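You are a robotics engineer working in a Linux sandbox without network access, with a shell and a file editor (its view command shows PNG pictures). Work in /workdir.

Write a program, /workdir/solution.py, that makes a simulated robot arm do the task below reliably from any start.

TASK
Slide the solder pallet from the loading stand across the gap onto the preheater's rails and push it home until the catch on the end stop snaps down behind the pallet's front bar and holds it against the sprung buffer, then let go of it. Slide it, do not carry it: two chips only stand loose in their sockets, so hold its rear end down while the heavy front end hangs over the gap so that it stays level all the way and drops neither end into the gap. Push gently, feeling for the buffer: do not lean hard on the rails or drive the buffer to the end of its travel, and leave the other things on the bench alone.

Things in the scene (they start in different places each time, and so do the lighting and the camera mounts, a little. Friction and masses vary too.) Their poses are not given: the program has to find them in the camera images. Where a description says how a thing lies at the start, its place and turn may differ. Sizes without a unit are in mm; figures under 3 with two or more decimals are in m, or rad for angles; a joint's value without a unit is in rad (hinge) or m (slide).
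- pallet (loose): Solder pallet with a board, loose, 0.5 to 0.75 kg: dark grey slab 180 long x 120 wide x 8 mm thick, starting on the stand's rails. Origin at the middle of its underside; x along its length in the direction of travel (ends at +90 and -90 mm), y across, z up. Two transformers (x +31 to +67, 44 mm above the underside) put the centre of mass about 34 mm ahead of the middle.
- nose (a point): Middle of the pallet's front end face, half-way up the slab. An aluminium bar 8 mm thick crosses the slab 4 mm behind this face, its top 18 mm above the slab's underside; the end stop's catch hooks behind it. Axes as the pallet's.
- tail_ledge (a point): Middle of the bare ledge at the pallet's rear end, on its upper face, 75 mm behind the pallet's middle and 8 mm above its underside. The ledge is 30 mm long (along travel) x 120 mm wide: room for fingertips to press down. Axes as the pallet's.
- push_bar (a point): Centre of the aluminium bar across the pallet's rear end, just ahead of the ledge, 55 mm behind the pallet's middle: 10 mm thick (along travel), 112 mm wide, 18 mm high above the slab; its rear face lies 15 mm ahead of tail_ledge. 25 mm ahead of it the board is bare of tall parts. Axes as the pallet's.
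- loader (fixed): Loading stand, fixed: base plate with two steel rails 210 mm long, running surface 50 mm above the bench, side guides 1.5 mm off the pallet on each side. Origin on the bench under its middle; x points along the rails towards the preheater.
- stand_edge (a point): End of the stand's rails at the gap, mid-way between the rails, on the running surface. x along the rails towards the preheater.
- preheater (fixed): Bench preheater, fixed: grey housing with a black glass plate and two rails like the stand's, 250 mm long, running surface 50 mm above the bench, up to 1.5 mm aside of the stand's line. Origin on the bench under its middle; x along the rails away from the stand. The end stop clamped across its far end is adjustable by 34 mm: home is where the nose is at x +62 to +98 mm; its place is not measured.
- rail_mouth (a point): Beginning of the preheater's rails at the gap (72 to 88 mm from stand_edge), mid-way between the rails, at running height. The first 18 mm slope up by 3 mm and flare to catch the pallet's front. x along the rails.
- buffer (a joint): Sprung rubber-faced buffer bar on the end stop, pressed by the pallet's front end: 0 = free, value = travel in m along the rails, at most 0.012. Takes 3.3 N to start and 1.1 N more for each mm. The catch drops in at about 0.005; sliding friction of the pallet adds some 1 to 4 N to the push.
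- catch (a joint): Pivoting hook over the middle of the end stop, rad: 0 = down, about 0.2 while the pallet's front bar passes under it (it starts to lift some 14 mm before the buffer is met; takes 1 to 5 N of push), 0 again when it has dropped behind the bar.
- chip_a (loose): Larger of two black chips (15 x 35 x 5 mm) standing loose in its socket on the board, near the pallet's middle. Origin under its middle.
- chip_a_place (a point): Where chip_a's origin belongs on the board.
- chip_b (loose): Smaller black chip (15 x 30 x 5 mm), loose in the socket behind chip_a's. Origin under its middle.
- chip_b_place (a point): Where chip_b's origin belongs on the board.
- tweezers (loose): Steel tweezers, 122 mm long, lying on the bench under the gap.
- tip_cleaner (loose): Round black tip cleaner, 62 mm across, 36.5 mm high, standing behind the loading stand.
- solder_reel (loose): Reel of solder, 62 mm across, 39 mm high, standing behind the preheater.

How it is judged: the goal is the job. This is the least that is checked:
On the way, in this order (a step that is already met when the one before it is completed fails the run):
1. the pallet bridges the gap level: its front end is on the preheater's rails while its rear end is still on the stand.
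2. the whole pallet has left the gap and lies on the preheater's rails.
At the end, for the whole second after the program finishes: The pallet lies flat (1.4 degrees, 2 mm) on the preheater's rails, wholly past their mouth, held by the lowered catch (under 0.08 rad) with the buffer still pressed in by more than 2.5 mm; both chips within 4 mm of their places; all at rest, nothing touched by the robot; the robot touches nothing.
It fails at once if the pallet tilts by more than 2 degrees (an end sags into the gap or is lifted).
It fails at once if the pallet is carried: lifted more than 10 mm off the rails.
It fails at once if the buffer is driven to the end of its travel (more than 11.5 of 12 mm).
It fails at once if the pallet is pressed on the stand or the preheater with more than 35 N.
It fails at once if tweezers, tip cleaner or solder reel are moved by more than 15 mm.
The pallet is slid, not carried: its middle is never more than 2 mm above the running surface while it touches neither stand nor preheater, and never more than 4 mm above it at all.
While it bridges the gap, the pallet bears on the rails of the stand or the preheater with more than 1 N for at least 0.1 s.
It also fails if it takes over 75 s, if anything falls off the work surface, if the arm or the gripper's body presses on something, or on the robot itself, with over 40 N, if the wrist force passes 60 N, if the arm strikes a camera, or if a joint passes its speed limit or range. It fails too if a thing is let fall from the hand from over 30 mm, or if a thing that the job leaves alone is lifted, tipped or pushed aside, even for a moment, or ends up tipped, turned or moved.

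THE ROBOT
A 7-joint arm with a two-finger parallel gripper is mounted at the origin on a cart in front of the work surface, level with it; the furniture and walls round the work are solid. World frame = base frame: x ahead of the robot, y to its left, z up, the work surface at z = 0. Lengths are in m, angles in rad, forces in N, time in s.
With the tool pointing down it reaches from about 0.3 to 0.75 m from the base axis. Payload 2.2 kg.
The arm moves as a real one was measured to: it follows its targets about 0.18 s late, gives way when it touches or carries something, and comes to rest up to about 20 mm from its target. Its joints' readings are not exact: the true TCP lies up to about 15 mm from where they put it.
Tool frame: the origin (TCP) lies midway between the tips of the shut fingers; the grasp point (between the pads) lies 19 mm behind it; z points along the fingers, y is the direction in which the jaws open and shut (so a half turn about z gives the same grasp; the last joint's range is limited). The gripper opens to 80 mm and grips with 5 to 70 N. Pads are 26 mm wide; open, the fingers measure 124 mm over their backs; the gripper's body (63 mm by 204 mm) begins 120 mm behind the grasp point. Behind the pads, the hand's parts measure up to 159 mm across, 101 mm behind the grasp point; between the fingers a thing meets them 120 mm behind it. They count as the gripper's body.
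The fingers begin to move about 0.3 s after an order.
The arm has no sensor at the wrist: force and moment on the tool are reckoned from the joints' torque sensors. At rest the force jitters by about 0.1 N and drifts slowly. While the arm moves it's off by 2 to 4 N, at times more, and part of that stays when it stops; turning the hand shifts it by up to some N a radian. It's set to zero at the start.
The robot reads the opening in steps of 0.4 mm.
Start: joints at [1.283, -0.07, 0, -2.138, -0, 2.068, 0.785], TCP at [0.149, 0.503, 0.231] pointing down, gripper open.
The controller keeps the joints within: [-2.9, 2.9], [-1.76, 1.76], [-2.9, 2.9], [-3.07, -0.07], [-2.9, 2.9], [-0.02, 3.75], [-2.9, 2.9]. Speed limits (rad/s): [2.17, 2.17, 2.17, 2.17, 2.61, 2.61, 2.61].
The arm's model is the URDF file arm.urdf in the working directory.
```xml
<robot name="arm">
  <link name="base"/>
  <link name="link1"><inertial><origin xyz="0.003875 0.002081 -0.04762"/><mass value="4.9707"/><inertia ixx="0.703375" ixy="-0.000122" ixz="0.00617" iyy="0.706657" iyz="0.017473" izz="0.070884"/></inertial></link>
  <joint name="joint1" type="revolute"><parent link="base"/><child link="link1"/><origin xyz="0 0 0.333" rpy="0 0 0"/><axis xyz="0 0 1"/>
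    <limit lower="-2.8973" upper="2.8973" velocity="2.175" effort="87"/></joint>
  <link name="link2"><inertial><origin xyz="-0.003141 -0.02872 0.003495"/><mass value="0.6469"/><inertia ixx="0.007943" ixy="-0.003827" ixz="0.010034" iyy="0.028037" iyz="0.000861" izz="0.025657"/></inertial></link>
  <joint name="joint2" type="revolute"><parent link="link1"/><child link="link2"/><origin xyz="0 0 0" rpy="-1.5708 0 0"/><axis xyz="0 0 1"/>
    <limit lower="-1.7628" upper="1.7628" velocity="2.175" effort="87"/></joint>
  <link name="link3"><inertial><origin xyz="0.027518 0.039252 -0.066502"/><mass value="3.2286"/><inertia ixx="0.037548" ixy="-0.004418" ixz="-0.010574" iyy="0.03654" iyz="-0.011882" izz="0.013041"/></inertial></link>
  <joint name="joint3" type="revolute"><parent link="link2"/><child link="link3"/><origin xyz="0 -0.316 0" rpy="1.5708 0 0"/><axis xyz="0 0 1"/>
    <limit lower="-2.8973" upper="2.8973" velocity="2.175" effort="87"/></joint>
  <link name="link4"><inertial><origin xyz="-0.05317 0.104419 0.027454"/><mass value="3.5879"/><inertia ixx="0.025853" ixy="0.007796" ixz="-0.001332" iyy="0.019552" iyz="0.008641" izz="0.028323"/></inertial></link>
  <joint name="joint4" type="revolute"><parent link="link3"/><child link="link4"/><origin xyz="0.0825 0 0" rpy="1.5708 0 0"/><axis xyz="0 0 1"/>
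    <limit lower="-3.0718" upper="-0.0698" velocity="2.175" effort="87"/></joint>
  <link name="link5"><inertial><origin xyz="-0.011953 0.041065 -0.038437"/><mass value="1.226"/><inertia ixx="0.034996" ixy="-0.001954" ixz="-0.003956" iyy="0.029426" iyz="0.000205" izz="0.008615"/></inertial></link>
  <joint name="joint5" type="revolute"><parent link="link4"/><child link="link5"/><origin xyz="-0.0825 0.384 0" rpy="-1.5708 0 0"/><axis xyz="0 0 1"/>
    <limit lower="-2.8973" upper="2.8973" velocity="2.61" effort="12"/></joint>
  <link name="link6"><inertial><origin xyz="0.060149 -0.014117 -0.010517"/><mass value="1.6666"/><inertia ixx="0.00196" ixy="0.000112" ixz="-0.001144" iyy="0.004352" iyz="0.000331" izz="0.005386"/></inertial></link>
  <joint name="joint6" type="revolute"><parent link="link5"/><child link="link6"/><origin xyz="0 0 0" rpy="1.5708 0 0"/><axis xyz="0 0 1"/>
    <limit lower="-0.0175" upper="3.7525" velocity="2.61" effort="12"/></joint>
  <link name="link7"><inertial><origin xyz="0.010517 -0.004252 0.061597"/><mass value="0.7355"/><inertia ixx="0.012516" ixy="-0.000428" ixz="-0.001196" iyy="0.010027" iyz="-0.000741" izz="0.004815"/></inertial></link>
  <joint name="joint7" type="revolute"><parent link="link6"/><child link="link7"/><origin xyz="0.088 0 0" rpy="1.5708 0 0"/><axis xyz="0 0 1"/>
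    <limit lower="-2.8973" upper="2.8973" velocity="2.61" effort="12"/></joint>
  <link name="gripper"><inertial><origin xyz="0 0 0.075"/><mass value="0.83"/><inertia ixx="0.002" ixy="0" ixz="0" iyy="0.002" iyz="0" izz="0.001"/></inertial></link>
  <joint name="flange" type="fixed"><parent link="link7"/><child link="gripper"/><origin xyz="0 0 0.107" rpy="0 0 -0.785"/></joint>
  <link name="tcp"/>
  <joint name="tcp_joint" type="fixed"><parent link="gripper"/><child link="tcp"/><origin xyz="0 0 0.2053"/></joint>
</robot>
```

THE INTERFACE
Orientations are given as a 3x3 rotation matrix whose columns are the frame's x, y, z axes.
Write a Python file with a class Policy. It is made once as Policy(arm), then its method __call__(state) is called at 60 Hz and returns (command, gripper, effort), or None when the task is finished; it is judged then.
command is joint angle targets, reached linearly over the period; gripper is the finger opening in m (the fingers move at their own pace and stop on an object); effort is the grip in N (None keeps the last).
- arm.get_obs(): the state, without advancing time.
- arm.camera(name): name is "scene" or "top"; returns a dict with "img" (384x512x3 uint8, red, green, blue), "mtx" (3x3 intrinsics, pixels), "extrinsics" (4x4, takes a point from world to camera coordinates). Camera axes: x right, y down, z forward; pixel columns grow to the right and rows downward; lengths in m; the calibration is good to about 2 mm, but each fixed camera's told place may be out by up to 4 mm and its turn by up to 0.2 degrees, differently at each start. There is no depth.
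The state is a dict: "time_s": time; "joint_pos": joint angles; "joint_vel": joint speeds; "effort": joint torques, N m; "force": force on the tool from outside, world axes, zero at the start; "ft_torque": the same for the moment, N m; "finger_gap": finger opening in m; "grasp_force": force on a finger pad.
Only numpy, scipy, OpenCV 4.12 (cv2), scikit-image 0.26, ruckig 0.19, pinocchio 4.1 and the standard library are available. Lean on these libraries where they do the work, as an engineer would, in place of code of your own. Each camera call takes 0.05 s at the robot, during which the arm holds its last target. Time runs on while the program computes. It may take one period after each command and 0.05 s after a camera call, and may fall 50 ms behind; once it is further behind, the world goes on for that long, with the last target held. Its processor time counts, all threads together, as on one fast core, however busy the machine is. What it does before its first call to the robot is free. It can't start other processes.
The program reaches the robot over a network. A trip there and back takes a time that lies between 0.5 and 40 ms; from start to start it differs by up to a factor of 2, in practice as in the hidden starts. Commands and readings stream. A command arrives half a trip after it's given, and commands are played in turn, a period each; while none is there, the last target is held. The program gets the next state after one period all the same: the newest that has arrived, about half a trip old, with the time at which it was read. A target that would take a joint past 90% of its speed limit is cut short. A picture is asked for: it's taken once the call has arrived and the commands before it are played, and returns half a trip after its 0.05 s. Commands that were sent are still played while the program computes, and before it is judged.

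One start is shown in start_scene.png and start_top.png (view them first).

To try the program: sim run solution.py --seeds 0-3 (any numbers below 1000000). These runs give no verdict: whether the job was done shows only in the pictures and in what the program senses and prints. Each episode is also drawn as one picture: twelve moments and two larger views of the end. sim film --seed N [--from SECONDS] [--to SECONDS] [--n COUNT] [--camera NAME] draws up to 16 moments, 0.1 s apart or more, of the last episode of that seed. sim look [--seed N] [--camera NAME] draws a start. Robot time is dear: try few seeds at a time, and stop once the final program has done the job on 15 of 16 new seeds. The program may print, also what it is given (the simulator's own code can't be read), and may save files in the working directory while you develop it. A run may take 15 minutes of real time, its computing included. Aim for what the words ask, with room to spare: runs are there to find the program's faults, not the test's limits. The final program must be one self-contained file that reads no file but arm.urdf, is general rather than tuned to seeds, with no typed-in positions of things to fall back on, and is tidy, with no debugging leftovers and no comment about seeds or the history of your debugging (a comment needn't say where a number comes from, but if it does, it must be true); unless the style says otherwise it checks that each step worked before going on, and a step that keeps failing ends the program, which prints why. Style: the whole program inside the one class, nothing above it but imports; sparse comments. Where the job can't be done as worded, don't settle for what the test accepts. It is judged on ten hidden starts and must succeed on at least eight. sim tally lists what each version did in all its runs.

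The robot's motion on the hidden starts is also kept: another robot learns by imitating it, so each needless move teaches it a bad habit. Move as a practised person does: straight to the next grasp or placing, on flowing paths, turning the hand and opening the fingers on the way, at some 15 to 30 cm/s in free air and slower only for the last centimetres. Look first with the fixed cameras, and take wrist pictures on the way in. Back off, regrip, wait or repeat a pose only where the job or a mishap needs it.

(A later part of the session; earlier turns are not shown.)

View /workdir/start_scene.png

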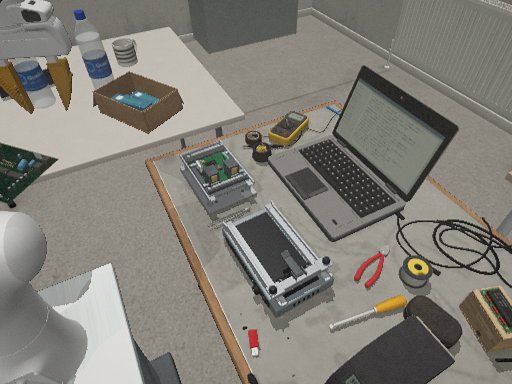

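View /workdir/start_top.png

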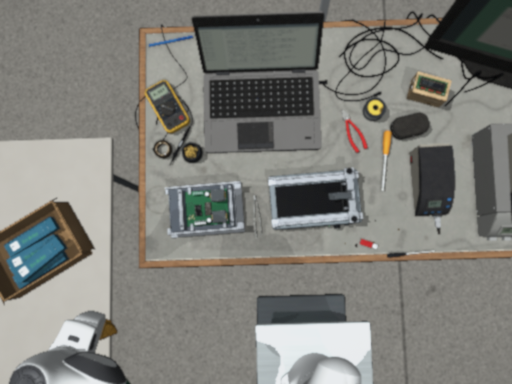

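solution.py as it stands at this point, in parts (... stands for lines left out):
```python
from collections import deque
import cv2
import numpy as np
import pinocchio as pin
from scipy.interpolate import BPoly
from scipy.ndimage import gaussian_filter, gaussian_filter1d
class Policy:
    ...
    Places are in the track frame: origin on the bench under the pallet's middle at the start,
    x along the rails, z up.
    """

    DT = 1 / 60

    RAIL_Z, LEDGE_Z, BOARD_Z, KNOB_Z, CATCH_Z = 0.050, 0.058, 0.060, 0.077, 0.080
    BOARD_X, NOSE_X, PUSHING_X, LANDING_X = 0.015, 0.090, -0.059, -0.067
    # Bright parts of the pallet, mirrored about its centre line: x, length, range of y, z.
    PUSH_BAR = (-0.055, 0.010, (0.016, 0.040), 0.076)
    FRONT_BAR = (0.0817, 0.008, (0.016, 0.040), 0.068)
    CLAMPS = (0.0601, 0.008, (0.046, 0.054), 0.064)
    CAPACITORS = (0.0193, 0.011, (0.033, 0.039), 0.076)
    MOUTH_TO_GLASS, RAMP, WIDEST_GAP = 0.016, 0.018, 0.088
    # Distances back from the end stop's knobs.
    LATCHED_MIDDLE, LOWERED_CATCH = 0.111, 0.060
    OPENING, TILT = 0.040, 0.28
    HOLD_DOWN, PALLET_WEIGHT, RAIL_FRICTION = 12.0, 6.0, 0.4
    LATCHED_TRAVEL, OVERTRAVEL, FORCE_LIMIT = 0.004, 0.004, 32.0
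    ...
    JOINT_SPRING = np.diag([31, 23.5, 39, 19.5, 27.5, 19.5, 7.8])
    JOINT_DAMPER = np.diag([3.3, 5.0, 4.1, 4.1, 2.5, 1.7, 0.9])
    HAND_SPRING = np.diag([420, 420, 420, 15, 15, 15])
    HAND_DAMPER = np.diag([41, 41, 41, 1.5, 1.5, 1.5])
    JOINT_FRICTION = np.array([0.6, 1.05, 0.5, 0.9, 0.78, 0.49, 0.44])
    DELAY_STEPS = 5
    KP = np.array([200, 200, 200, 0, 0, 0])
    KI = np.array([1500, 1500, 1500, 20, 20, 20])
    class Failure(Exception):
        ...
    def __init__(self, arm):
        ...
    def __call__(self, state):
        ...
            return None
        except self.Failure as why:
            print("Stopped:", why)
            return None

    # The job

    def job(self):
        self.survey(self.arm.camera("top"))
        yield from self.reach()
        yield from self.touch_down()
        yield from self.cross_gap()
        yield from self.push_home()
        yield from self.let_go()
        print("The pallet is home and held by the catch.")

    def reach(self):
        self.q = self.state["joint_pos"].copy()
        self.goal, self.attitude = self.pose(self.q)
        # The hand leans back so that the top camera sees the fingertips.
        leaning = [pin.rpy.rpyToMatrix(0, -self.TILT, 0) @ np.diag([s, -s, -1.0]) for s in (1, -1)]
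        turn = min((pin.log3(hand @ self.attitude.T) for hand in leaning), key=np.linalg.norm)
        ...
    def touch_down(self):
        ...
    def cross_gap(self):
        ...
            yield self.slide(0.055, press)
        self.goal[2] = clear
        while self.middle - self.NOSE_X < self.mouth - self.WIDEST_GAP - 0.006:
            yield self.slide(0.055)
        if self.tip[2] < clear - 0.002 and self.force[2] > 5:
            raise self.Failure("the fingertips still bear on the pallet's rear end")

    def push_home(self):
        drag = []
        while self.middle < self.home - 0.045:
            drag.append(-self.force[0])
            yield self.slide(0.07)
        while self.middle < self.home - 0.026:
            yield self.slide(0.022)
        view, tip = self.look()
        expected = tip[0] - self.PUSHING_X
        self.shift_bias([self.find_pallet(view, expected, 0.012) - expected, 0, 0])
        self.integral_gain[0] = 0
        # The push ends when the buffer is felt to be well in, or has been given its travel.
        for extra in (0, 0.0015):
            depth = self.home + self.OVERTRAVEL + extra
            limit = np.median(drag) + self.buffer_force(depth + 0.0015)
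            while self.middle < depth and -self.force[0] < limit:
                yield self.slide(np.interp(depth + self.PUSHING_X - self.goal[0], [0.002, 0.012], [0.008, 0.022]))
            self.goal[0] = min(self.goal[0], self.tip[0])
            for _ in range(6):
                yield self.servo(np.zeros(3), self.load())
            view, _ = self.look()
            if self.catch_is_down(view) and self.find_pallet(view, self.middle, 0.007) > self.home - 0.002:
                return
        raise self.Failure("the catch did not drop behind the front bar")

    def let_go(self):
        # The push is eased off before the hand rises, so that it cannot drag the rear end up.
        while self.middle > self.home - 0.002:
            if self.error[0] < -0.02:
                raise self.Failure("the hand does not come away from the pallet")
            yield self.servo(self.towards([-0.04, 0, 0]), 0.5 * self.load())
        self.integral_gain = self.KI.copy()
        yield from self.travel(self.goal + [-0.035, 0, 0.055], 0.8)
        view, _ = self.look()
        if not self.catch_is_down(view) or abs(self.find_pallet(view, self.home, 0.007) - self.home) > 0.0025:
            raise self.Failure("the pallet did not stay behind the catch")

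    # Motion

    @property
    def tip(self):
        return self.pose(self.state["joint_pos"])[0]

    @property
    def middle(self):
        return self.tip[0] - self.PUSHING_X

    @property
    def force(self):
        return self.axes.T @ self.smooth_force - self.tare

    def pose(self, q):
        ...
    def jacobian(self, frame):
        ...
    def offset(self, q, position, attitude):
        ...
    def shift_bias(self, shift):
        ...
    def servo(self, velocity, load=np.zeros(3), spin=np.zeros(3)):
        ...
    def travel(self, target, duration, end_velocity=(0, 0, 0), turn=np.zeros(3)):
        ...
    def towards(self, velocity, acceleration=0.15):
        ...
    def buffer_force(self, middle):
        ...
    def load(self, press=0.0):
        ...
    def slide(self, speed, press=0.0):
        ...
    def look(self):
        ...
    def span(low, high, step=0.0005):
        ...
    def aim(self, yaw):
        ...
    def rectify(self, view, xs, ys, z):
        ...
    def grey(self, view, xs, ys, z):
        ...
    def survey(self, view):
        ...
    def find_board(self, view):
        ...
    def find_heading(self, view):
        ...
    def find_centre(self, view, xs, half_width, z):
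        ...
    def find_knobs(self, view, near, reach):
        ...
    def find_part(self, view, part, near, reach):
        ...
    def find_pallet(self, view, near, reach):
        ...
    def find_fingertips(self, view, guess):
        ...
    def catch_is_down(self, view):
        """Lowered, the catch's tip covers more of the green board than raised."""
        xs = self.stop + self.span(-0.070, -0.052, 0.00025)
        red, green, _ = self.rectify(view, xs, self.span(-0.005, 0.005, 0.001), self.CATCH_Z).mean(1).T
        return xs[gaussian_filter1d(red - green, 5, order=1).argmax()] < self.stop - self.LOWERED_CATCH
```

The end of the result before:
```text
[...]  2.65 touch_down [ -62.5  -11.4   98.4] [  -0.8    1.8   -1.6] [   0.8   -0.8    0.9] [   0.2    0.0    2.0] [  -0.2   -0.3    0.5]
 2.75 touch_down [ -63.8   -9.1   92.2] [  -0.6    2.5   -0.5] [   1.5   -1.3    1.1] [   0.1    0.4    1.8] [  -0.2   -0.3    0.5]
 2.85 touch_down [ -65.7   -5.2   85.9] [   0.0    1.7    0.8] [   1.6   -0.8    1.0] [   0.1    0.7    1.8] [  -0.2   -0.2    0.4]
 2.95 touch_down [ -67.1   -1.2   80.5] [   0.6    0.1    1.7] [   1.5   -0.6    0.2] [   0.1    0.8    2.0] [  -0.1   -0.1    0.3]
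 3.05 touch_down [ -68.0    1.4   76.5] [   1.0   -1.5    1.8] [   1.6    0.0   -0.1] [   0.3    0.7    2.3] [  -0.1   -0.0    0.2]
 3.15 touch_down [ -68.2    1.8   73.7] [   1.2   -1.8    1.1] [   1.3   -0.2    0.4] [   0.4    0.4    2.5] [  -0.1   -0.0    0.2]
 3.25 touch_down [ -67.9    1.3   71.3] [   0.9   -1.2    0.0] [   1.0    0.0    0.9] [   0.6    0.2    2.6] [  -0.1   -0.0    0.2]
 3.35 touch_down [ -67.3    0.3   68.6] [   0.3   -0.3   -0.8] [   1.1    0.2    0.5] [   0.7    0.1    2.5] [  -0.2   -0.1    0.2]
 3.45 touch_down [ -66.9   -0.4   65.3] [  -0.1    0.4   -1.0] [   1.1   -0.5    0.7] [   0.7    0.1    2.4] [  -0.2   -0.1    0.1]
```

```bash
cd /workdir; python - <<'E'
s=open('solution.py').read()
def rep(a,b):
    global s
    assert s.count(a)==1,(a,s.count(a));s=s.replace(a,b)
rep("gaussian_filter1d(red - green, 5, order=1)","gaussian_filter1d(red / (green + 1), 5, order=1)")
a=s.index('    def job');b=s.index('    def reach')
s=s[:a]+'''    def job(self):
        self.survey(self.arm.camera("top"))
        yield from self.reach()
        yield from self.touch_down()
        yield from self.cross_gap()
        travel = yield from self.push_home()
        yield from self.let_go()
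        print(f"The catch holds the pallet; the buffer went in about {1000 * travel:.1f} mm.")

'''+s[b:]
a=s.index('    def push_home');b=s.index('    def let_go')
s=s[:a]+'''    def push_home(self):
        """Returns how far the buffer was pressed in."""
        drag = []
        while self.middle < self.home - 0.045:
            if abs(self.error[2]) > 0.0025:
                raise self.Failure("the pallet's rear end does not stay level")
            drag.append(-self.force[0])
            yield self.slide(0.07)
        while self.middle < self.home - 0.026:
            yield self.slide(0.022)
        view, tip = self.look()
        expected = tip[0] - self.PUSHING_X
        self.shift_bias([self.find_pallet(view, expected, 0.012) - expected, 0, 0])
        self.integral_gain[0] = 0
        # The push ends as soon as either the distance gone or the force felt says the buffer is far enough in.
        for extra in (0, 0.0015):
            depth = self.home + self.OVERTRAVEL + extra
            limit = np.median(drag) + self.buffer_force(depth + 0.0015)
            while self.middle < depth and -self.force[0] < limit:
                yield self.slide(np.interp(depth + self.PUSHING_X - self.goal[0], [0.002, 0.012], [0.008, 0.022]))
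            self.goal[0] = min(self.goal[0], self.tip[0])
            for _ in range(6):
                yield self.servo(np.zeros(3), self.load())
            view, _ = self.look()
            past_home = self.find_pallet(view, self.middle, 0.007) - self.home
            if self.catch_is_down(view) and past_home > 0:
                break
        return self.LATCHED_TRAVEL + past_home

'''+s[b:]
rep('"the pallet did not stay behind the catch"','"the catch does not hold the pallet"')
rep('''    BOARD_X, NOSE_X, PUSHING_X, LANDING_X = 0.015, 0.090, -0.059, -0.067
''','''    BOARD_X, NOSE_X = 0.015, 0.090
    # The fingertips' place on the pallet, against the push bar and when set down.
    PUSHING_X, LANDING_X = -0.059, -0.067
''')
rep('''    def middle(self):
''','''    def middle(self):
        """The x of the pallet's middle while the fingertips are against its push bar."""
''')
open('solution.py','w').write(s)
E
sed -n 1,260p solution.py; OMP_NUM_THREADS=1 python dev/osim.py | tail -28 | grep -v let_go
```

```text
from collections import deque

import cv2
import numpy as np
import pinocchio as pin
from scipy.interpolate import BPoly
from scipy.ndimage import gaussian_filter, gaussian_filter1d


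class Policy:
    """Slides the pallet home with two fingertips set on its ledge, just behind the push bar.

    Places are in the track frame: origin on the bench under the pallet's middle at the start,
    x along the rails, z up.
    """

    DT = 1 / 60

    RAIL_Z, LEDGE_Z, BOARD_Z, KNOB_Z, CATCH_Z = 0.050, 0.058, 0.060, 0.077, 0.080
    BOARD_X, NOSE_X = 0.015, 0.090
    # The fingertips' place on the pallet, against the push bar and when set down.
    PUSHING_X, LANDING_X = -0.059, -0.067
    # Bright parts of the pallet, mirrored about its centre line: x, length, range of y, z.
    PUSH_BAR = (-0.055, 0.010, (0.016, 0.040), 0.076)
    FRONT_BAR = (0.0817, 0.008, (0.016, 0.040), 0.068)
    CLAMPS = (0.0601, 0.008, (0.046, 0.054), 0.064)
    CAPACITORS = (0.0193, 0.011, (0.033, 0.039), 0.076)
    MOUTH_TO_GLASS, RAMP, WIDEST_GAP = 0.016, 0.018, 0.088
    # Distances back from the end stop's knobs.
    LATCHED_MIDDLE, LOWERED_CATCH = 0.111, 0.060

    OPENING, TILT = 0.040, 0.28
    HOLD_DOWN, PALLET_WEIGHT, RAIL_FRICTION = 12.0, 6.0, 0.4
    LATCHED_TRAVEL, OVERTRAVEL, FORCE_LIMIT = 0.004, 0.004, 32.0

    # The arm's own springs, dampers, friction and delay, fitted to its recorded motion.
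    JOINT_SPRING = np.diag([31, 23.5, 39, 19.5, 27.5, 19.5, 7.8])
    JOINT_DAMPER = np.diag([3.3, 5.0, 4.1, 4.1, 2.5, 1.7, 0.9])
    HAND_SPRING = np.diag([420, 420, 420, 15, 15, 15])
    HAND_DAMPER = np.diag([41, 41, 41, 1.5, 1.5, 1.5])
    JOINT_FRICTION = np.array([0.6, 1.05, 0.5, 0.9, 0.78, 0.49, 0.44])
    DELAY_STEPS = 5
    KP = np.array([200, 200, 200, 0, 0, 0])
    KI = np.array([1500, 1500, 1500, 20, 20, 20])

    class Failure(Exception):
        pass

    def __init__(self, arm):
        self.arm = arm
        self.model = pin.buildModelFromUrdf("arm.urdf")
        self.data = self.model.createData()
        self.tcp, self.flange = self.model.getFrameId("tcp"), self.model.getFrameId("gripper")
        self.origin, self.axes, self.bias = np.zeros(3), np.eye(3), np.zeros(3)
        self.velocity, self.rates, self.trim = np.zeros(3), np.zeros(7), np.zeros(6)
        self.smooth_force, self.tare = np.zeros(3), np.zeros(3)
        self.integral_gain = self.KI.copy()
        self.sent = deque(maxlen=self.DELAY_STEPS + 1)
        self.steps = self.job()

    def __call__(self, state):
        self.state = state
        self.smooth_force += 0.3 * (state["force"] - self.smooth_force)
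        try:
            return next(self.steps), self.OPENING, 20.0
        except StopIteration:
            return None
        except self.Failure as why:
            print("Stopped:", why)
            return None

    # The job

    def job(self):
        self.survey(self.arm.camera("top"))
        yield from self.reach()
        yield from self.touch_down()
        yield from self.cross_gap()
        travel = yield from self.push_home()
        yield from self.let_go()
        print(f"The catch holds the pallet; the buffer went in about {1000 * travel:.1f} mm.")

    def reach(self):
        self.q = self.state["joint_pos"].copy()
        self.goal, self.attitude = self.pose(self.q)
        # The hand leans back so that the top camera sees the fingertips.
        leaning = [pin.rpy.rpyToMatrix(0, -self.TILT, 0) @ np.diag([s, -s, -1.0]) for s in (1, -1)]
        turn = min((pin.log3(hand @ self.attitude.T) for hand in leaning), key=np.linalg.norm)
        above = np.array([self.LANDING_X - 0.004, 0, self.LEDGE_Z + 0.055])
        yield from self.travel(above, 0.5 + np.linalg.norm(above - self.goal) / 0.22, [0, 0, -0.05], turn)

    def touch_down(self):
        for _ in range(3):
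            view, tip = self.look()
            seen = self.find_fingertips(view, tip)
            if seen is not None:
                break
            yield self.servo(self.velocity)
        else:
            raise self.Failure("the fingertips are not in view")
        self.shift_bias(seen - tip)
        self.tare += self.force
        yield from self.travel([self.LANDING_X, 0, self.LEDGE_Z + 0.018], 0.7, [0, 0, -0.035])
        while self.force[2] < 3 or self.error[2] > -0.002:
            if self.goal[2] < self.LEDGE_Z - 0.025:
                raise self.Failure("the fingertips did not meet the ledge")
            yield self.servo(self.velocity)
        if self.tip[2] > self.LEDGE_Z + 0.018:
            raise self.Failure("the fingertips came down on something above the ledge")
        self.goal[2], self.velocity[2] = self.tip[2], 0
        # From here on the side guides steer the pallet, and the hand yields to them.
        self.integral_gain[1] = 0

    def cross_gap(self):
        # The rear end is held down until the nose is up the ramp, and free before it leaves the stand.
        press = 4.0
        while self.middle + self.NOSE_X < self.mouth + self.RAMP + 0.002:
            press = min(press + 25 * self.DT, self.HOLD_DOWN)
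            self.goal[2] = self.tip[2]
            if self.middle > 0.035 and self.force[2] < 5:
                raise self.Failure("the pallet's rear end is not held down")
            yield self.slide(0.065, press)
        clear = self.tip[2] + 0.003
        while press > 0:
            press = max(press - 22 * self.DT, 0)
            self.goal[2] = min(self.goal[2] + 0.005 * self.DT, clear)
            yield self.slide(0.055, press)
        self.goal[2] = clear
        while self.middle - self.NOSE_X < self.mouth - self.WIDEST_GAP - 0.006:
            yield self.slide(0.055)
        if self.tip[2] < clear - 0.002 and self.force[2] > 5:
            raise self.Failure("the fingertips still bear on the pallet's rear end")

    def push_home(self):
        """Returns how far the buffer was pressed in."""
        drag = []
        while self.middle < self.home - 0.045:
            if abs(self.error[2]) > 0.0025:
                raise self.Failure("the pallet's rear end does not stay level")
            drag.append(-self.force[0])
            yield self.slide(0.07)
        while self.middle < self.home - 0.026:
            yield self.slide(0.022)
        view, tip = self.look()
        expected = tip[0] - self.PUSHING_X
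        self.shift_bias([self.find_pallet(view, expected, 0.012) - expected, 0, 0])
        self.integral_gain[0] = 0
        # The push ends as soon as either the distance gone or the force felt says the buffer is far enough in.
        for extra in (0, 0.0015):
            depth = self.home + self.OVERTRAVEL + extra
            limit = np.median(drag) + self.buffer_force(depth + 0.0015)
            while self.middle < depth and -self.force[0] < limit:
                yield self.slide(np.interp(depth + self.PUSHING_X - self.goal[0], [0.002, 0.012], [0.008, 0.022]))
            self.goal[0] = min(self.goal[0], self.tip[0])
            for _ in range(6):
                yield self.servo(np.zeros(3), self.load())
            view, _ = self.look()
            past_home = self.find_pallet(view, self.middle, 0.007) - self.home
            if self.catch_is_down(view) and past_home > 0:
                break
        return self.LATCHED_TRAVEL + past_home

    def let_go(self):
        # The push is eased off before the hand rises, so that it cannot drag the rear end up.
        while self.middle > self.home - 0.002:
            if self.error[0] < -0.02:
                raise self.Failure("the hand does not come away from the pallet")
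            yield self.servo(self.towards([-0.04, 0, 0]), 0.5 * self.load())
        self.integral_gain = self.KI.copy()
        yield from self.travel(self.goal + [-0.035, 0, 0.055], 0.8)
        view, _ = self.look()
        if not self.catch_is_down(view) or abs(self.find_pallet(view, self.home, 0.007) - self.home) > 0.0025:
            raise self.Failure("the catch does not hold the pallet")

    # Motion

    @property
    def tip(self):
        return self.pose(self.state["joint_pos"])[0]

    @property
    def middle(self):
        """The x of the pallet's middle while the fingertips are against its push bar."""
        return self.tip[0] - self.PUSHING_X

    @property
    def force(self):
        return self.axes.T @ self.smooth_force - self.tare

    def pose(self, q):
        pin.framesForwardKinematics(self.model, self.data, q)
        frame = self.data.oMf[self.tcp]
        return self.axes.T @ (frame.translation - self.origin) + self.bias, self.axes.T @ frame.rotation

    def jacobian(self, frame):
        world = pin.computeFrameJacobian(self.model, self.data, self.q, frame, pin.LOCAL_WORLD_ALIGNED)
        return np.kron(np.eye(2), self.axes.T) @ world

    def offset(self, q, position, attitude):
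        p, r = self.pose(q)
        return np.r_[position - p, pin.log3(attitude @ r.T)]

    def shift_bias(self, shift):
        self.bias = self.bias + shift
        self.goal = self.goal + shift

    def servo(self, velocity, load=np.zeros(3), spin=np.zeros(3)):
        """Advances the goal by one period; returns the joint targets that follow it while exerting load."""
        if np.linalg.norm(self.force) > self.FORCE_LIMIT:
            raise self.Failure("the hand is pressing too hard on something")
        self.velocity = np.array(velocity, float)
        self.goal = self.goal + self.velocity * self.DT
        self.attitude = pin.exp3(spin * self.DT) @ self.attitude
        tip = self.jacobian(self.tcp)
        inverse = np.linalg.inv(np.vstack([tip, np.eye(7)[2]]))
        self.q = self.q + inverse @ np.r_[self.offset(self.q, self.goal, self.attitude), -self.q[2]]
        change = 0.5 * (inverse @ np.r_[self.velocity, spin, 0] - self.rates)
        self.rates = self.rates + change

        self.sent.append((self.goal - self.bias, self.attitude))
        position, attitude = self.sent[0]
        self.error = self.offset(self.state["joint_pos"], position + self.bias, attitude)
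        self.trim += self.integral_gain * self.error * self.DT

        hand = self.jacobian(self.flange)
        torque = (
            pin.crba(self.model, self.data, self.q) @ change / self.DT
            + (self.JOINT_DAMPER + hand.T @ self.HAND_DAMPER @ hand) @ self.rates
            + self.JOINT_FRICTION * np.tanh(self.rates / 0.01)
            + tip.T @ (np.r_[load, 0, 0, 0] + self.KP * self.error + self.trim)
        )
        return self.q + np.linalg.solve(self.JOINT_SPRING + hand.T @ self.HAND_SPRING @ hand, torque)

    def travel(self, target, duration, end_velocity=(0, 0, 0), turn=np.zeros(3)):
        rest = np.zeros(3)
        path = BPoly.from_derivatives([0, duration], [[self.goal, self.velocity, rest], [target, end_velocity, rest]])
        share = BPoly.from_derivatives([0, duration], [[0, 0, 0], [1, 0, 0]])
        times = np.linspace(0, duration, round(duration / self.DT) + 1)
        for step, part in zip(np.diff(path(times), axis=0), np.diff(share(times))):
            yield self.servo(step / self.DT, spin=turn * part / self.DT)

    def towards(self, velocity, acceleration=0.15):
        step = acceleration * self.DT
        return self.velocity + np.clip(velocity - self.velocity, -step, step)

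    def buffer_force(self, middle):
        travel = max(middle - self.home + self.LATCHED_TRAVEL, 0)
        return 3.3 * min(travel / 0.002, 1) + 1100 * travel

    def load(self, press=0.0):
        """The force the fingertips are expected to exert."""
        ahead = self.goal[0] - self.PUSHING_X
        friction = self.RAIL_FRICTION * (self.PALLET_WEIGHT + press)
        catch = np.interp(ahead - self.home, [-0.019, -0.014, -0.009, -0.005], [0, 3.5, 3.5, 0])
        return np.array([friction + catch + self.buffer_force(min(ahead, self.middle + 0.001)), 0, -press])

    def slide(self, speed, press=0.0):
        if self.error[0] > 0.02:
            raise self.Failure("the pallet is stuck")
        return self.servo(self.towards([speed, 0, 0]), self.load(press))
vmax end 39 T 11.9 maxbuf 7.4 z-ledge 1.5..1.9  press 12.7..13.6 peak 13.6 lat 2.3
{'mu': 0.2, 'mass': 0.5, 'catchF': 5}
The catch holds the pallet; the buffer went in about 8.3 mm.
vmax end 49 T 12.1 maxbuf 8.3 z-ledge 1.6..1.8  press 12.7..13.6 peak 13.6 lat 3.1
{'mu': 0.5, 'mass': 0.75, 'catchF': 7}
The catch holds the pallet; the buffer went in about 9.0 mm.
vmax end 59 T 12.3 maxbuf 9.0 z-ledge 1.5..1.8  press 12.9..13.9 peak 13.9 lat 3.4
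{'mu': 0.2, 'mass': 0.5, 'catchF': 1}
The catch holds the pallet; the buffer went in about 7.6 mm.
vmax end 43 T 11.9 maxbuf 7.6 z-ledge 1.6..2.0  press 12.7..13.6 peak 13.6 lat 2.6
{'delay': 0.12}
The catch holds the pallet; the buffer went in about 7.5 mm.
vmax end 44 T 11.9 maxbuf 7.5 z-ledge 1.5..1.8  press 13.3..14.2 peak 14.2 lat 3.4
{'delay': 0.06}
The catch holds the pallet; the buffer went in about 7.2 mm.
vmax end 26 T 11.9 maxbuf 7.2 z-ledge 1.5..2.2  press 12.2..13.0 peak 13.1 lat 1.9
{'fs': 0.7}
The catch holds the pallet; the buffer went in about 7.4 mm.
vmax end 39 T 11.9 maxbuf 7.4 z-ledge 1.5..2.9  press 12.0..12.5 peak 12.5 lat 1.5
{'fs': 1.3}
The catch holds the pallet; the buffer went in about 7.4 mm.
vmax end 38 T 11.9 maxbuf 7.4 z-ledge 1.1..1.8  press 13.5..14.6 peak 14.6 lat 4.6
{'dz': 0.013}
The catch holds the pallet; the buffer went in about 7.4 mm.
vmax end 38 T 11.5 maxbuf 7.4 z-ledge 1.5..2.0  press 12.5..13.4 peak 13.4 lat 2.2
{'dz': -0.013}
The catch holds the pallet; the buffer went in about 7.4 mm.
vmax end 40 T 12.3 maxbuf 7.4 z-ledge 1.5..1.9  press 12.6..13.4 peak 13.5 lat 2.4
```

```bash
cd /workdir; sim run solution.py --seeds 100-107
```

```text
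seed 100: ran (12.58 s)
  peaks (forces smoothed over 0.04 s; joint_speed as a share of its limit): {'wrist_N': 17.49, 'joint_speed': 0.25}
  printed:
    The catch holds the pallet; the buffer went in about 8.7 mm.
seed 101: ran (13.2 s)
  peaks (forces smoothed over 0.04 s; joint_speed as a share of its limit): {'wrist_N': 16.91, 'joint_speed': 0.24}
  printed:
    The catch holds the pallet; the buffer went in about 9.8 mm.
seed 102: ran (13.33 s)
  peaks (forces smoothed over 0.04 s; joint_speed as a share of its limit): {'wrist_N': 15.33, 'joint_speed': 0.24}
  printed:
    The catch holds the pallet; the buffer went in about 8.6 mm.
seed 103: ran (12.89 s)
  peaks (forces smoothed over 0.04 s; joint_speed as a share of its limit): {'wrist_N': 14.99, 'joint_speed': 0.27}
  printed:
    The catch holds the pallet; the buffer went in about 8.3 mm.
seed 104: ran (12.97 s)
  peaks (forces smoothed over 0.04 s; joint_speed as a share of its limit): {'wrist_N': 15.93, 'joint_speed': 0.25}
  printed:
    The catch holds the pallet; the buffer went in about 8.5 mm.
seed 105: ran (13.47 s)
  peaks (forces smoothed over 0.04 s; joint_speed as a share of its limit): {'wrist_N': 15.32, 'joint_speed': 0.25}
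  printed:
    The catch holds the pallet; the buffer went in about 8.8 mm.
seed 106: ran (13.42 s)
  peaks (forces smoothed over 0.04 s; joint_speed as a share of its limit): {'wrist_N': 15.65, 'joint_speed': 0.25}
  printed:
    The catch holds the pallet; the buffer went in about 8.8 mm.
seed 107: ran (13.21 s)
  peaks (forces smoothed over 0.04 s; joint_speed as a share of its limit): {'wrist_N': 15.95, 'joint_speed': 0.26}
  printed:
    The catch holds the pallet; the buffer went in about 9.0 mm.
seed 100 drawn, picture: /workdir/pics/film_26_100.png
seed 101 drawn, picture: /workdir/pics/film_26_101.png
seed 102 drawn, picture: /workdir/pics/film_26_102.png
seed 103 drawn, picture: /workdir/pics/film_26_103.png
seed 104 drawn, picture: /workdir/pics/film_26_104.png
seed 105 drawn, picture: /workdir/pics/film_26_105.png
seed 106 drawn, picture: /workdir/pics/film_26_106.png
seed 107 drawn, picture: /workdir/pics/film_26_107.png
8 run
```

View /workdir/pics/film_26_101.png

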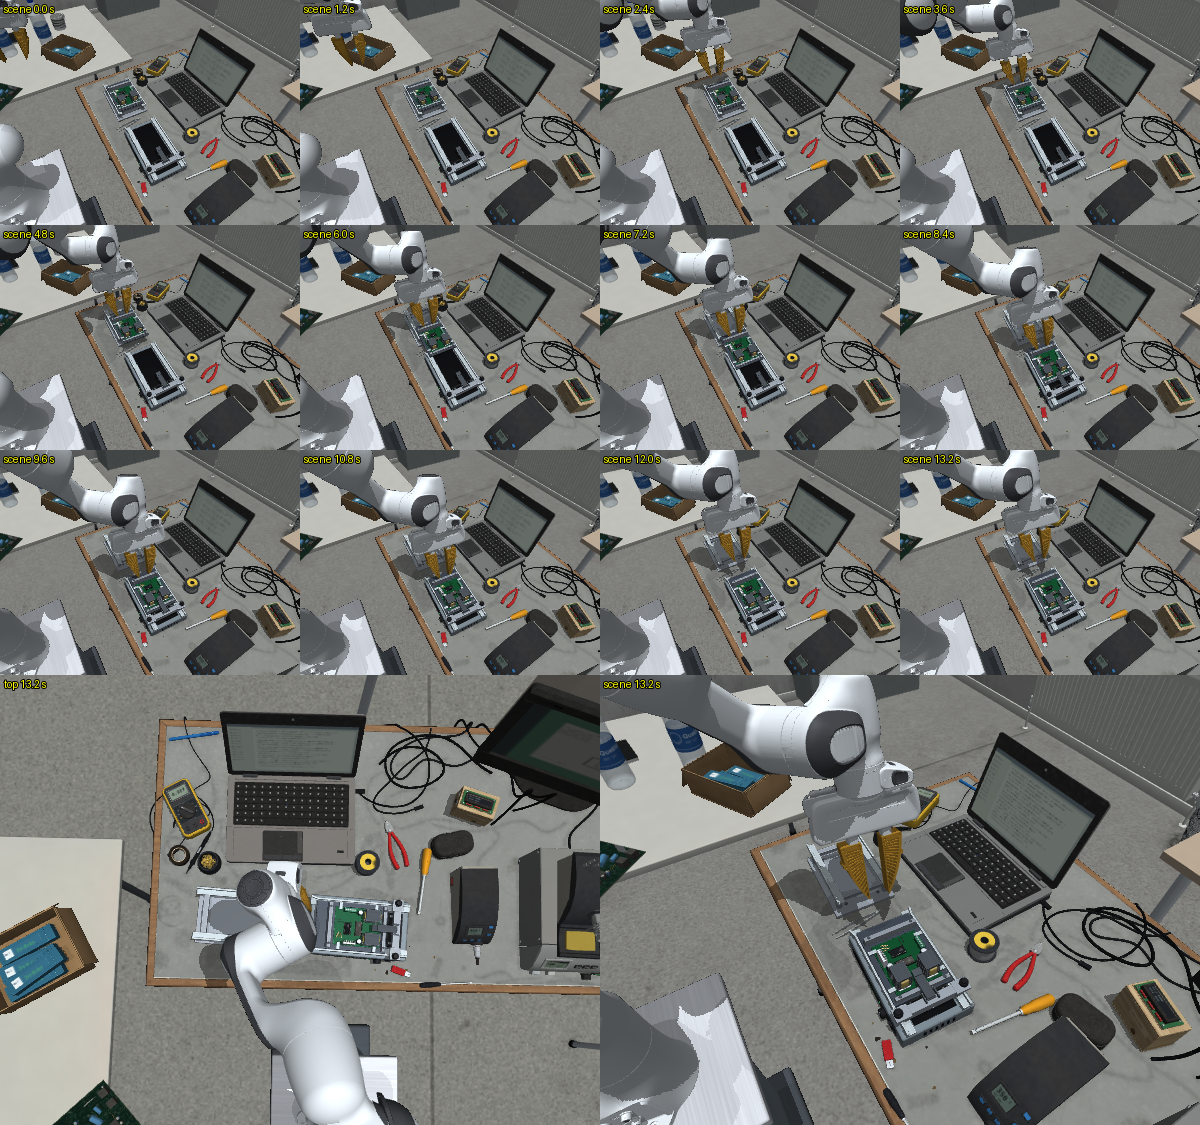

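```bash
cd /workdir; sed -i 's/FORCE_LIMIT = 0.004, 0.004, 32.0/FORCE_LIMIT = 0.004, 0.003, 32.0/; s/self.buffer_force(depth + 0.0015)/self.buffer_force(depth + 0.002)/' solution.py; sim run solution.py --seeds 200-207 | grep -v -e drawn -e printed
```

```text
seed 200: ran (13.57 s)
  peaks (forces smoothed over 0.04 s; joint_speed as a share of its limit): {'wrist_N': 15.75, 'joint_speed': 0.24}
    The catch holds the pallet; the buffer went in about 7.9 mm.
seed 201: ran (13.36 s)
  peaks (forces smoothed over 0.04 s; joint_speed as a share of its limit): {'wrist_N': 15.29, 'joint_speed': 0.26}
    The catch holds the pallet; the buffer went in about 8.0 mm.
seed 202: ran (12.83 s)
  peaks (forces smoothed over 0.04 s; joint_speed as a share of its limit): {'wrist_N': 16.38, 'joint_speed': 0.26}
    The catch holds the pallet; the buffer went in about 7.9 mm.
seed 203: ran (13.08 s)
  peaks (forces smoothed over 0.04 s; joint_speed as a share of its limit): {'wrist_N': 16.0, 'joint_speed': 0.23}
    The catch holds the pallet; the buffer went in about 8.9 mm.
seed 204: ran (13.36 s)
  peaks (forces smoothed over 0.04 s; joint_speed as a share of its limit): {'wrist_N': 16.07, 'joint_speed': 0.25}
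    The catch holds the pallet; the buffer went in about 8.1 mm.
seed 205: ran (13.26 s)
  peaks (forces smoothed over 0.04 s; joint_speed as a share of its limit): {'wrist_N': 15.7, 'joint_speed': 0.27}
    The catch holds the pallet; the buffer went in about 7.4 mm.
seed 206: ran (13.43 s)
  peaks (forces smoothed over 0.04 s; joint_speed as a share of its limit): {'wrist_N': 15.95, 'joint_speed': 0.24}
    The catch holds the pallet; the buffer went in about 8.4 mm.
seed 207: ran (13.55 s)
  peaks (forces smoothed over 0.04 s; joint_speed as a share of its limit): {'wrist_N': 16.47, 'joint_speed': 0.25}
    The catch holds the pallet; the buffer went in about 8.5 mm.
8 run
```

```bash
cd /workdir; sim run solution.py --seeds 208-215 | grep -v -e drawn -e printed; python - <<'E'
import cv2,glob,numpy as np
T=[]
for s in range(200,216):
    im=cv2.imread(glob.glob(f'pics/film_*_{s}.png')[-1]);c=cv2.resize(im[835:1095,800:1060],None,fx=1.8,fy=1.8,interpolation=cv2.INTER_CUBIC);cv2.putText(c,str(s),(5,22),0,.7,(0,255,255),2);T.append(c)
cv2.imwrite('dev/a.png',np.vstack([np.hstack(T[i:i+4]) for i in range(0,16,4)]))
E
sim tally
```

View /workdir/dev/a.png

```text
seed 208: ran (13.5 s)
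  peaks (forces smoothed over 0.04 s; joint_speed as a share of its limit): {'wrist_N': 15.46, 'joint_speed': 0.25}
    The catch holds the pallet; the buffer went in about 7.8 mm.
seed 209: ran (13.37 s)
  peaks (forces smoothed over 0.04 s; joint_speed as a share of its limit): {'wrist_N': 15.36, 'joint_speed': 0.26}
    The catch holds the pallet; the buffer went in about 8.4 mm.
seed 210: ran (12.97 s)
  peaks (forces smoothed over 0.04 s; joint_speed as a share of its limit): {'wrist_N': 15.54, 'joint_speed': 0.27}
    The catch holds the pallet; the buffer went in about 8.5 mm.
seed 211: ran (13.05 s)
  peaks (forces smoothed over 0.04 s; joint_speed as a share of its limit): {'wrist_N': 16.27, 'joint_speed': 0.26}
    The catch holds the pallet; the buffer went in about 8.2 mm.
seed 212: ran (12.82 s)
  peaks (forces smoothed over 0.04 s; joint_speed as a share of its limit): {'wrist_N': 14.87, 'joint_speed': 0.26}
    The catch holds the pallet; the buffer went in about 7.8 mm.
seed 213: ran (12.78 s)
  peaks (forces smoothed over 0.04 s; joint_speed as a share of its limit): {'wrist_N': 16.42, 'joint_speed': 0.27}
    The catch holds the pallet; the buffer went in about 7.9 mm.
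seed 214: ran (13.17 s)
  peaks (forces smoothed over 0.04 s; joint_speed as a share of its limit): {'wrist_N': 16.17, 'joint_speed': 0.25}
    The catch holds the pallet; the buffer went in about 8.6 mm.
seed 215: ran (13.32 s)
  peaks (forces smoothed over 0.04 s; joint_speed as a share of its limit): {'wrist_N': 16.06, 'joint_speed': 0.25}
    The catch holds the pallet; the buffer went in about 8.6 mm.
8 run
version 1, dev/grab.py: 8 runs, on seeds 0-7; peak wrist force 0 N, highest fall 0 mm, largest shift of a thing to be left alone 0 mm
version 2, dev/e1.py: 1 runs, on seeds 0; peak wrist force 1 N, highest fall 0 mm, largest shift of a thing to be left alone 0 mm
version 3, dev/cur.py: 1 runs, on seeds 0; peak wrist force 18 N, highest fall 0 mm, largest shift of a thing to be left alone 0 mm
version 4, dev/cur.py: 4 runs, on seeds 1-4; peak wrist force 16 N, highest fall 0 mm, largest shift of a thing to be left alone 0 mm
version 5, dev/cur.py: 4 runs, on seeds 5-8; peak wrist force 16 N, highest fall 0 mm, largest shift of a thing to be left alone 0 mm
version 6, solution.py: 8 runs, on seeds 100-107; peak wrist force 18 N, highest fall 0 mm, largest shift of a thing to be left alone 0 mm
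version 7, solution.py as it stands: 16 runs, on seeds 200-215; peak wrist force 16 N, highest fall 0 mm, largest shift of a thing to be left alone 0 mm
```

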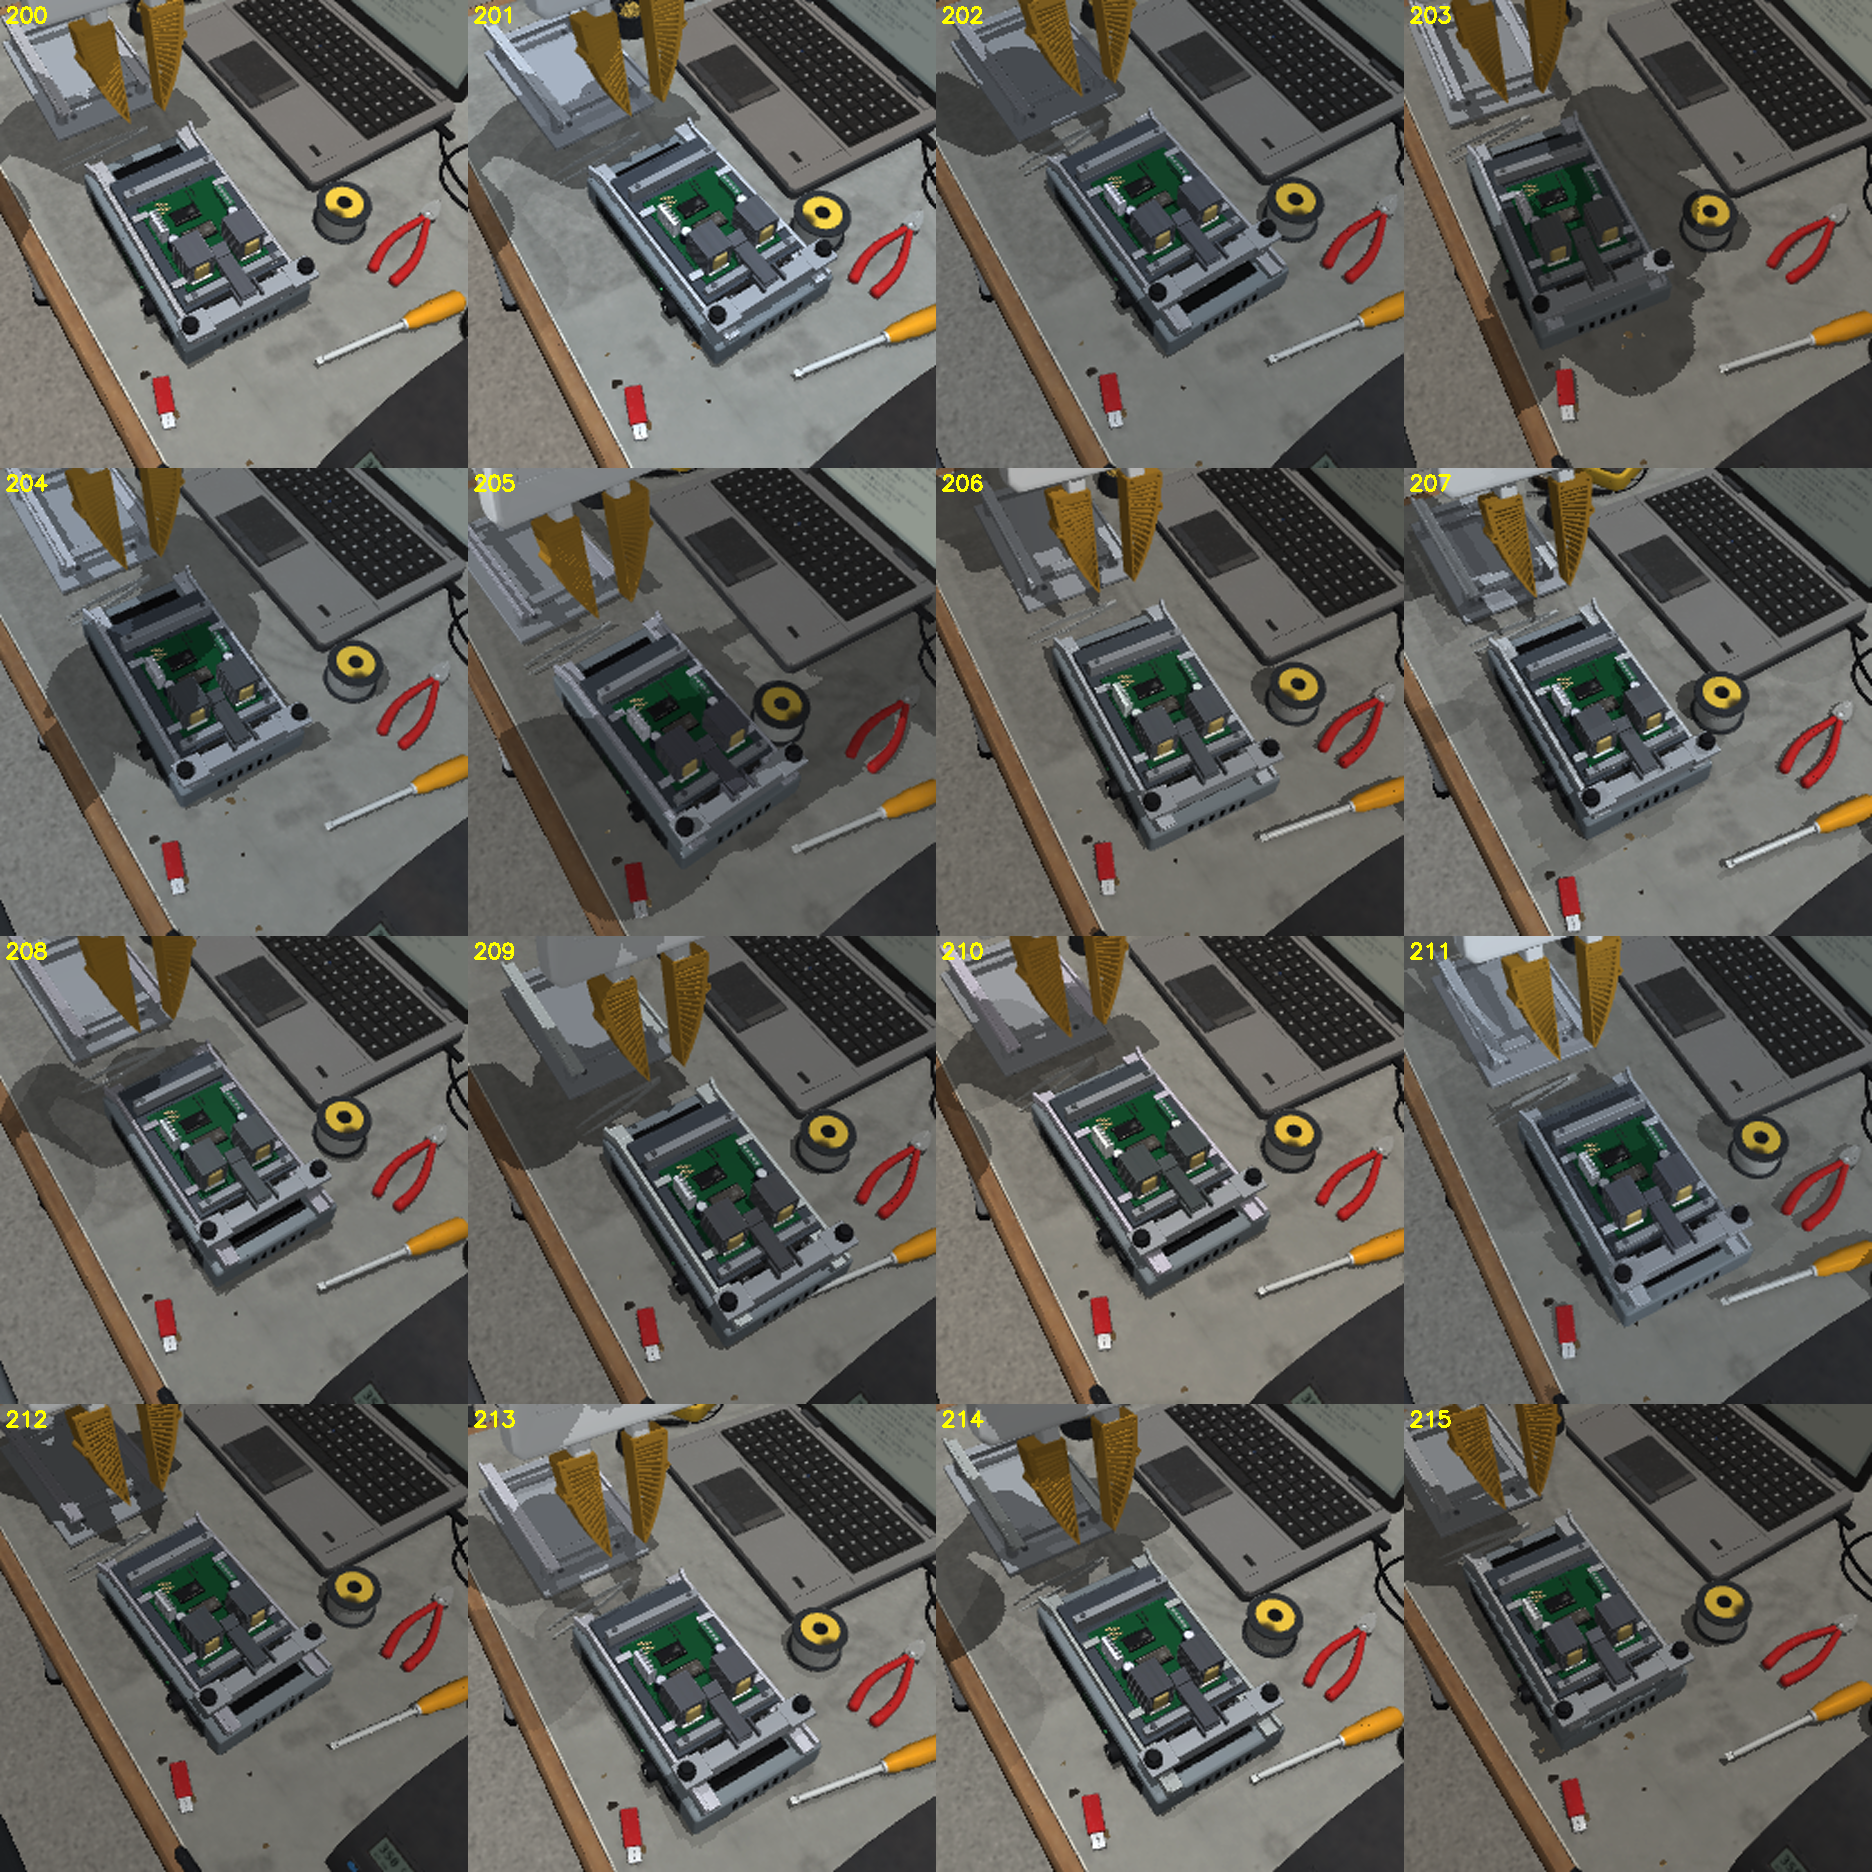

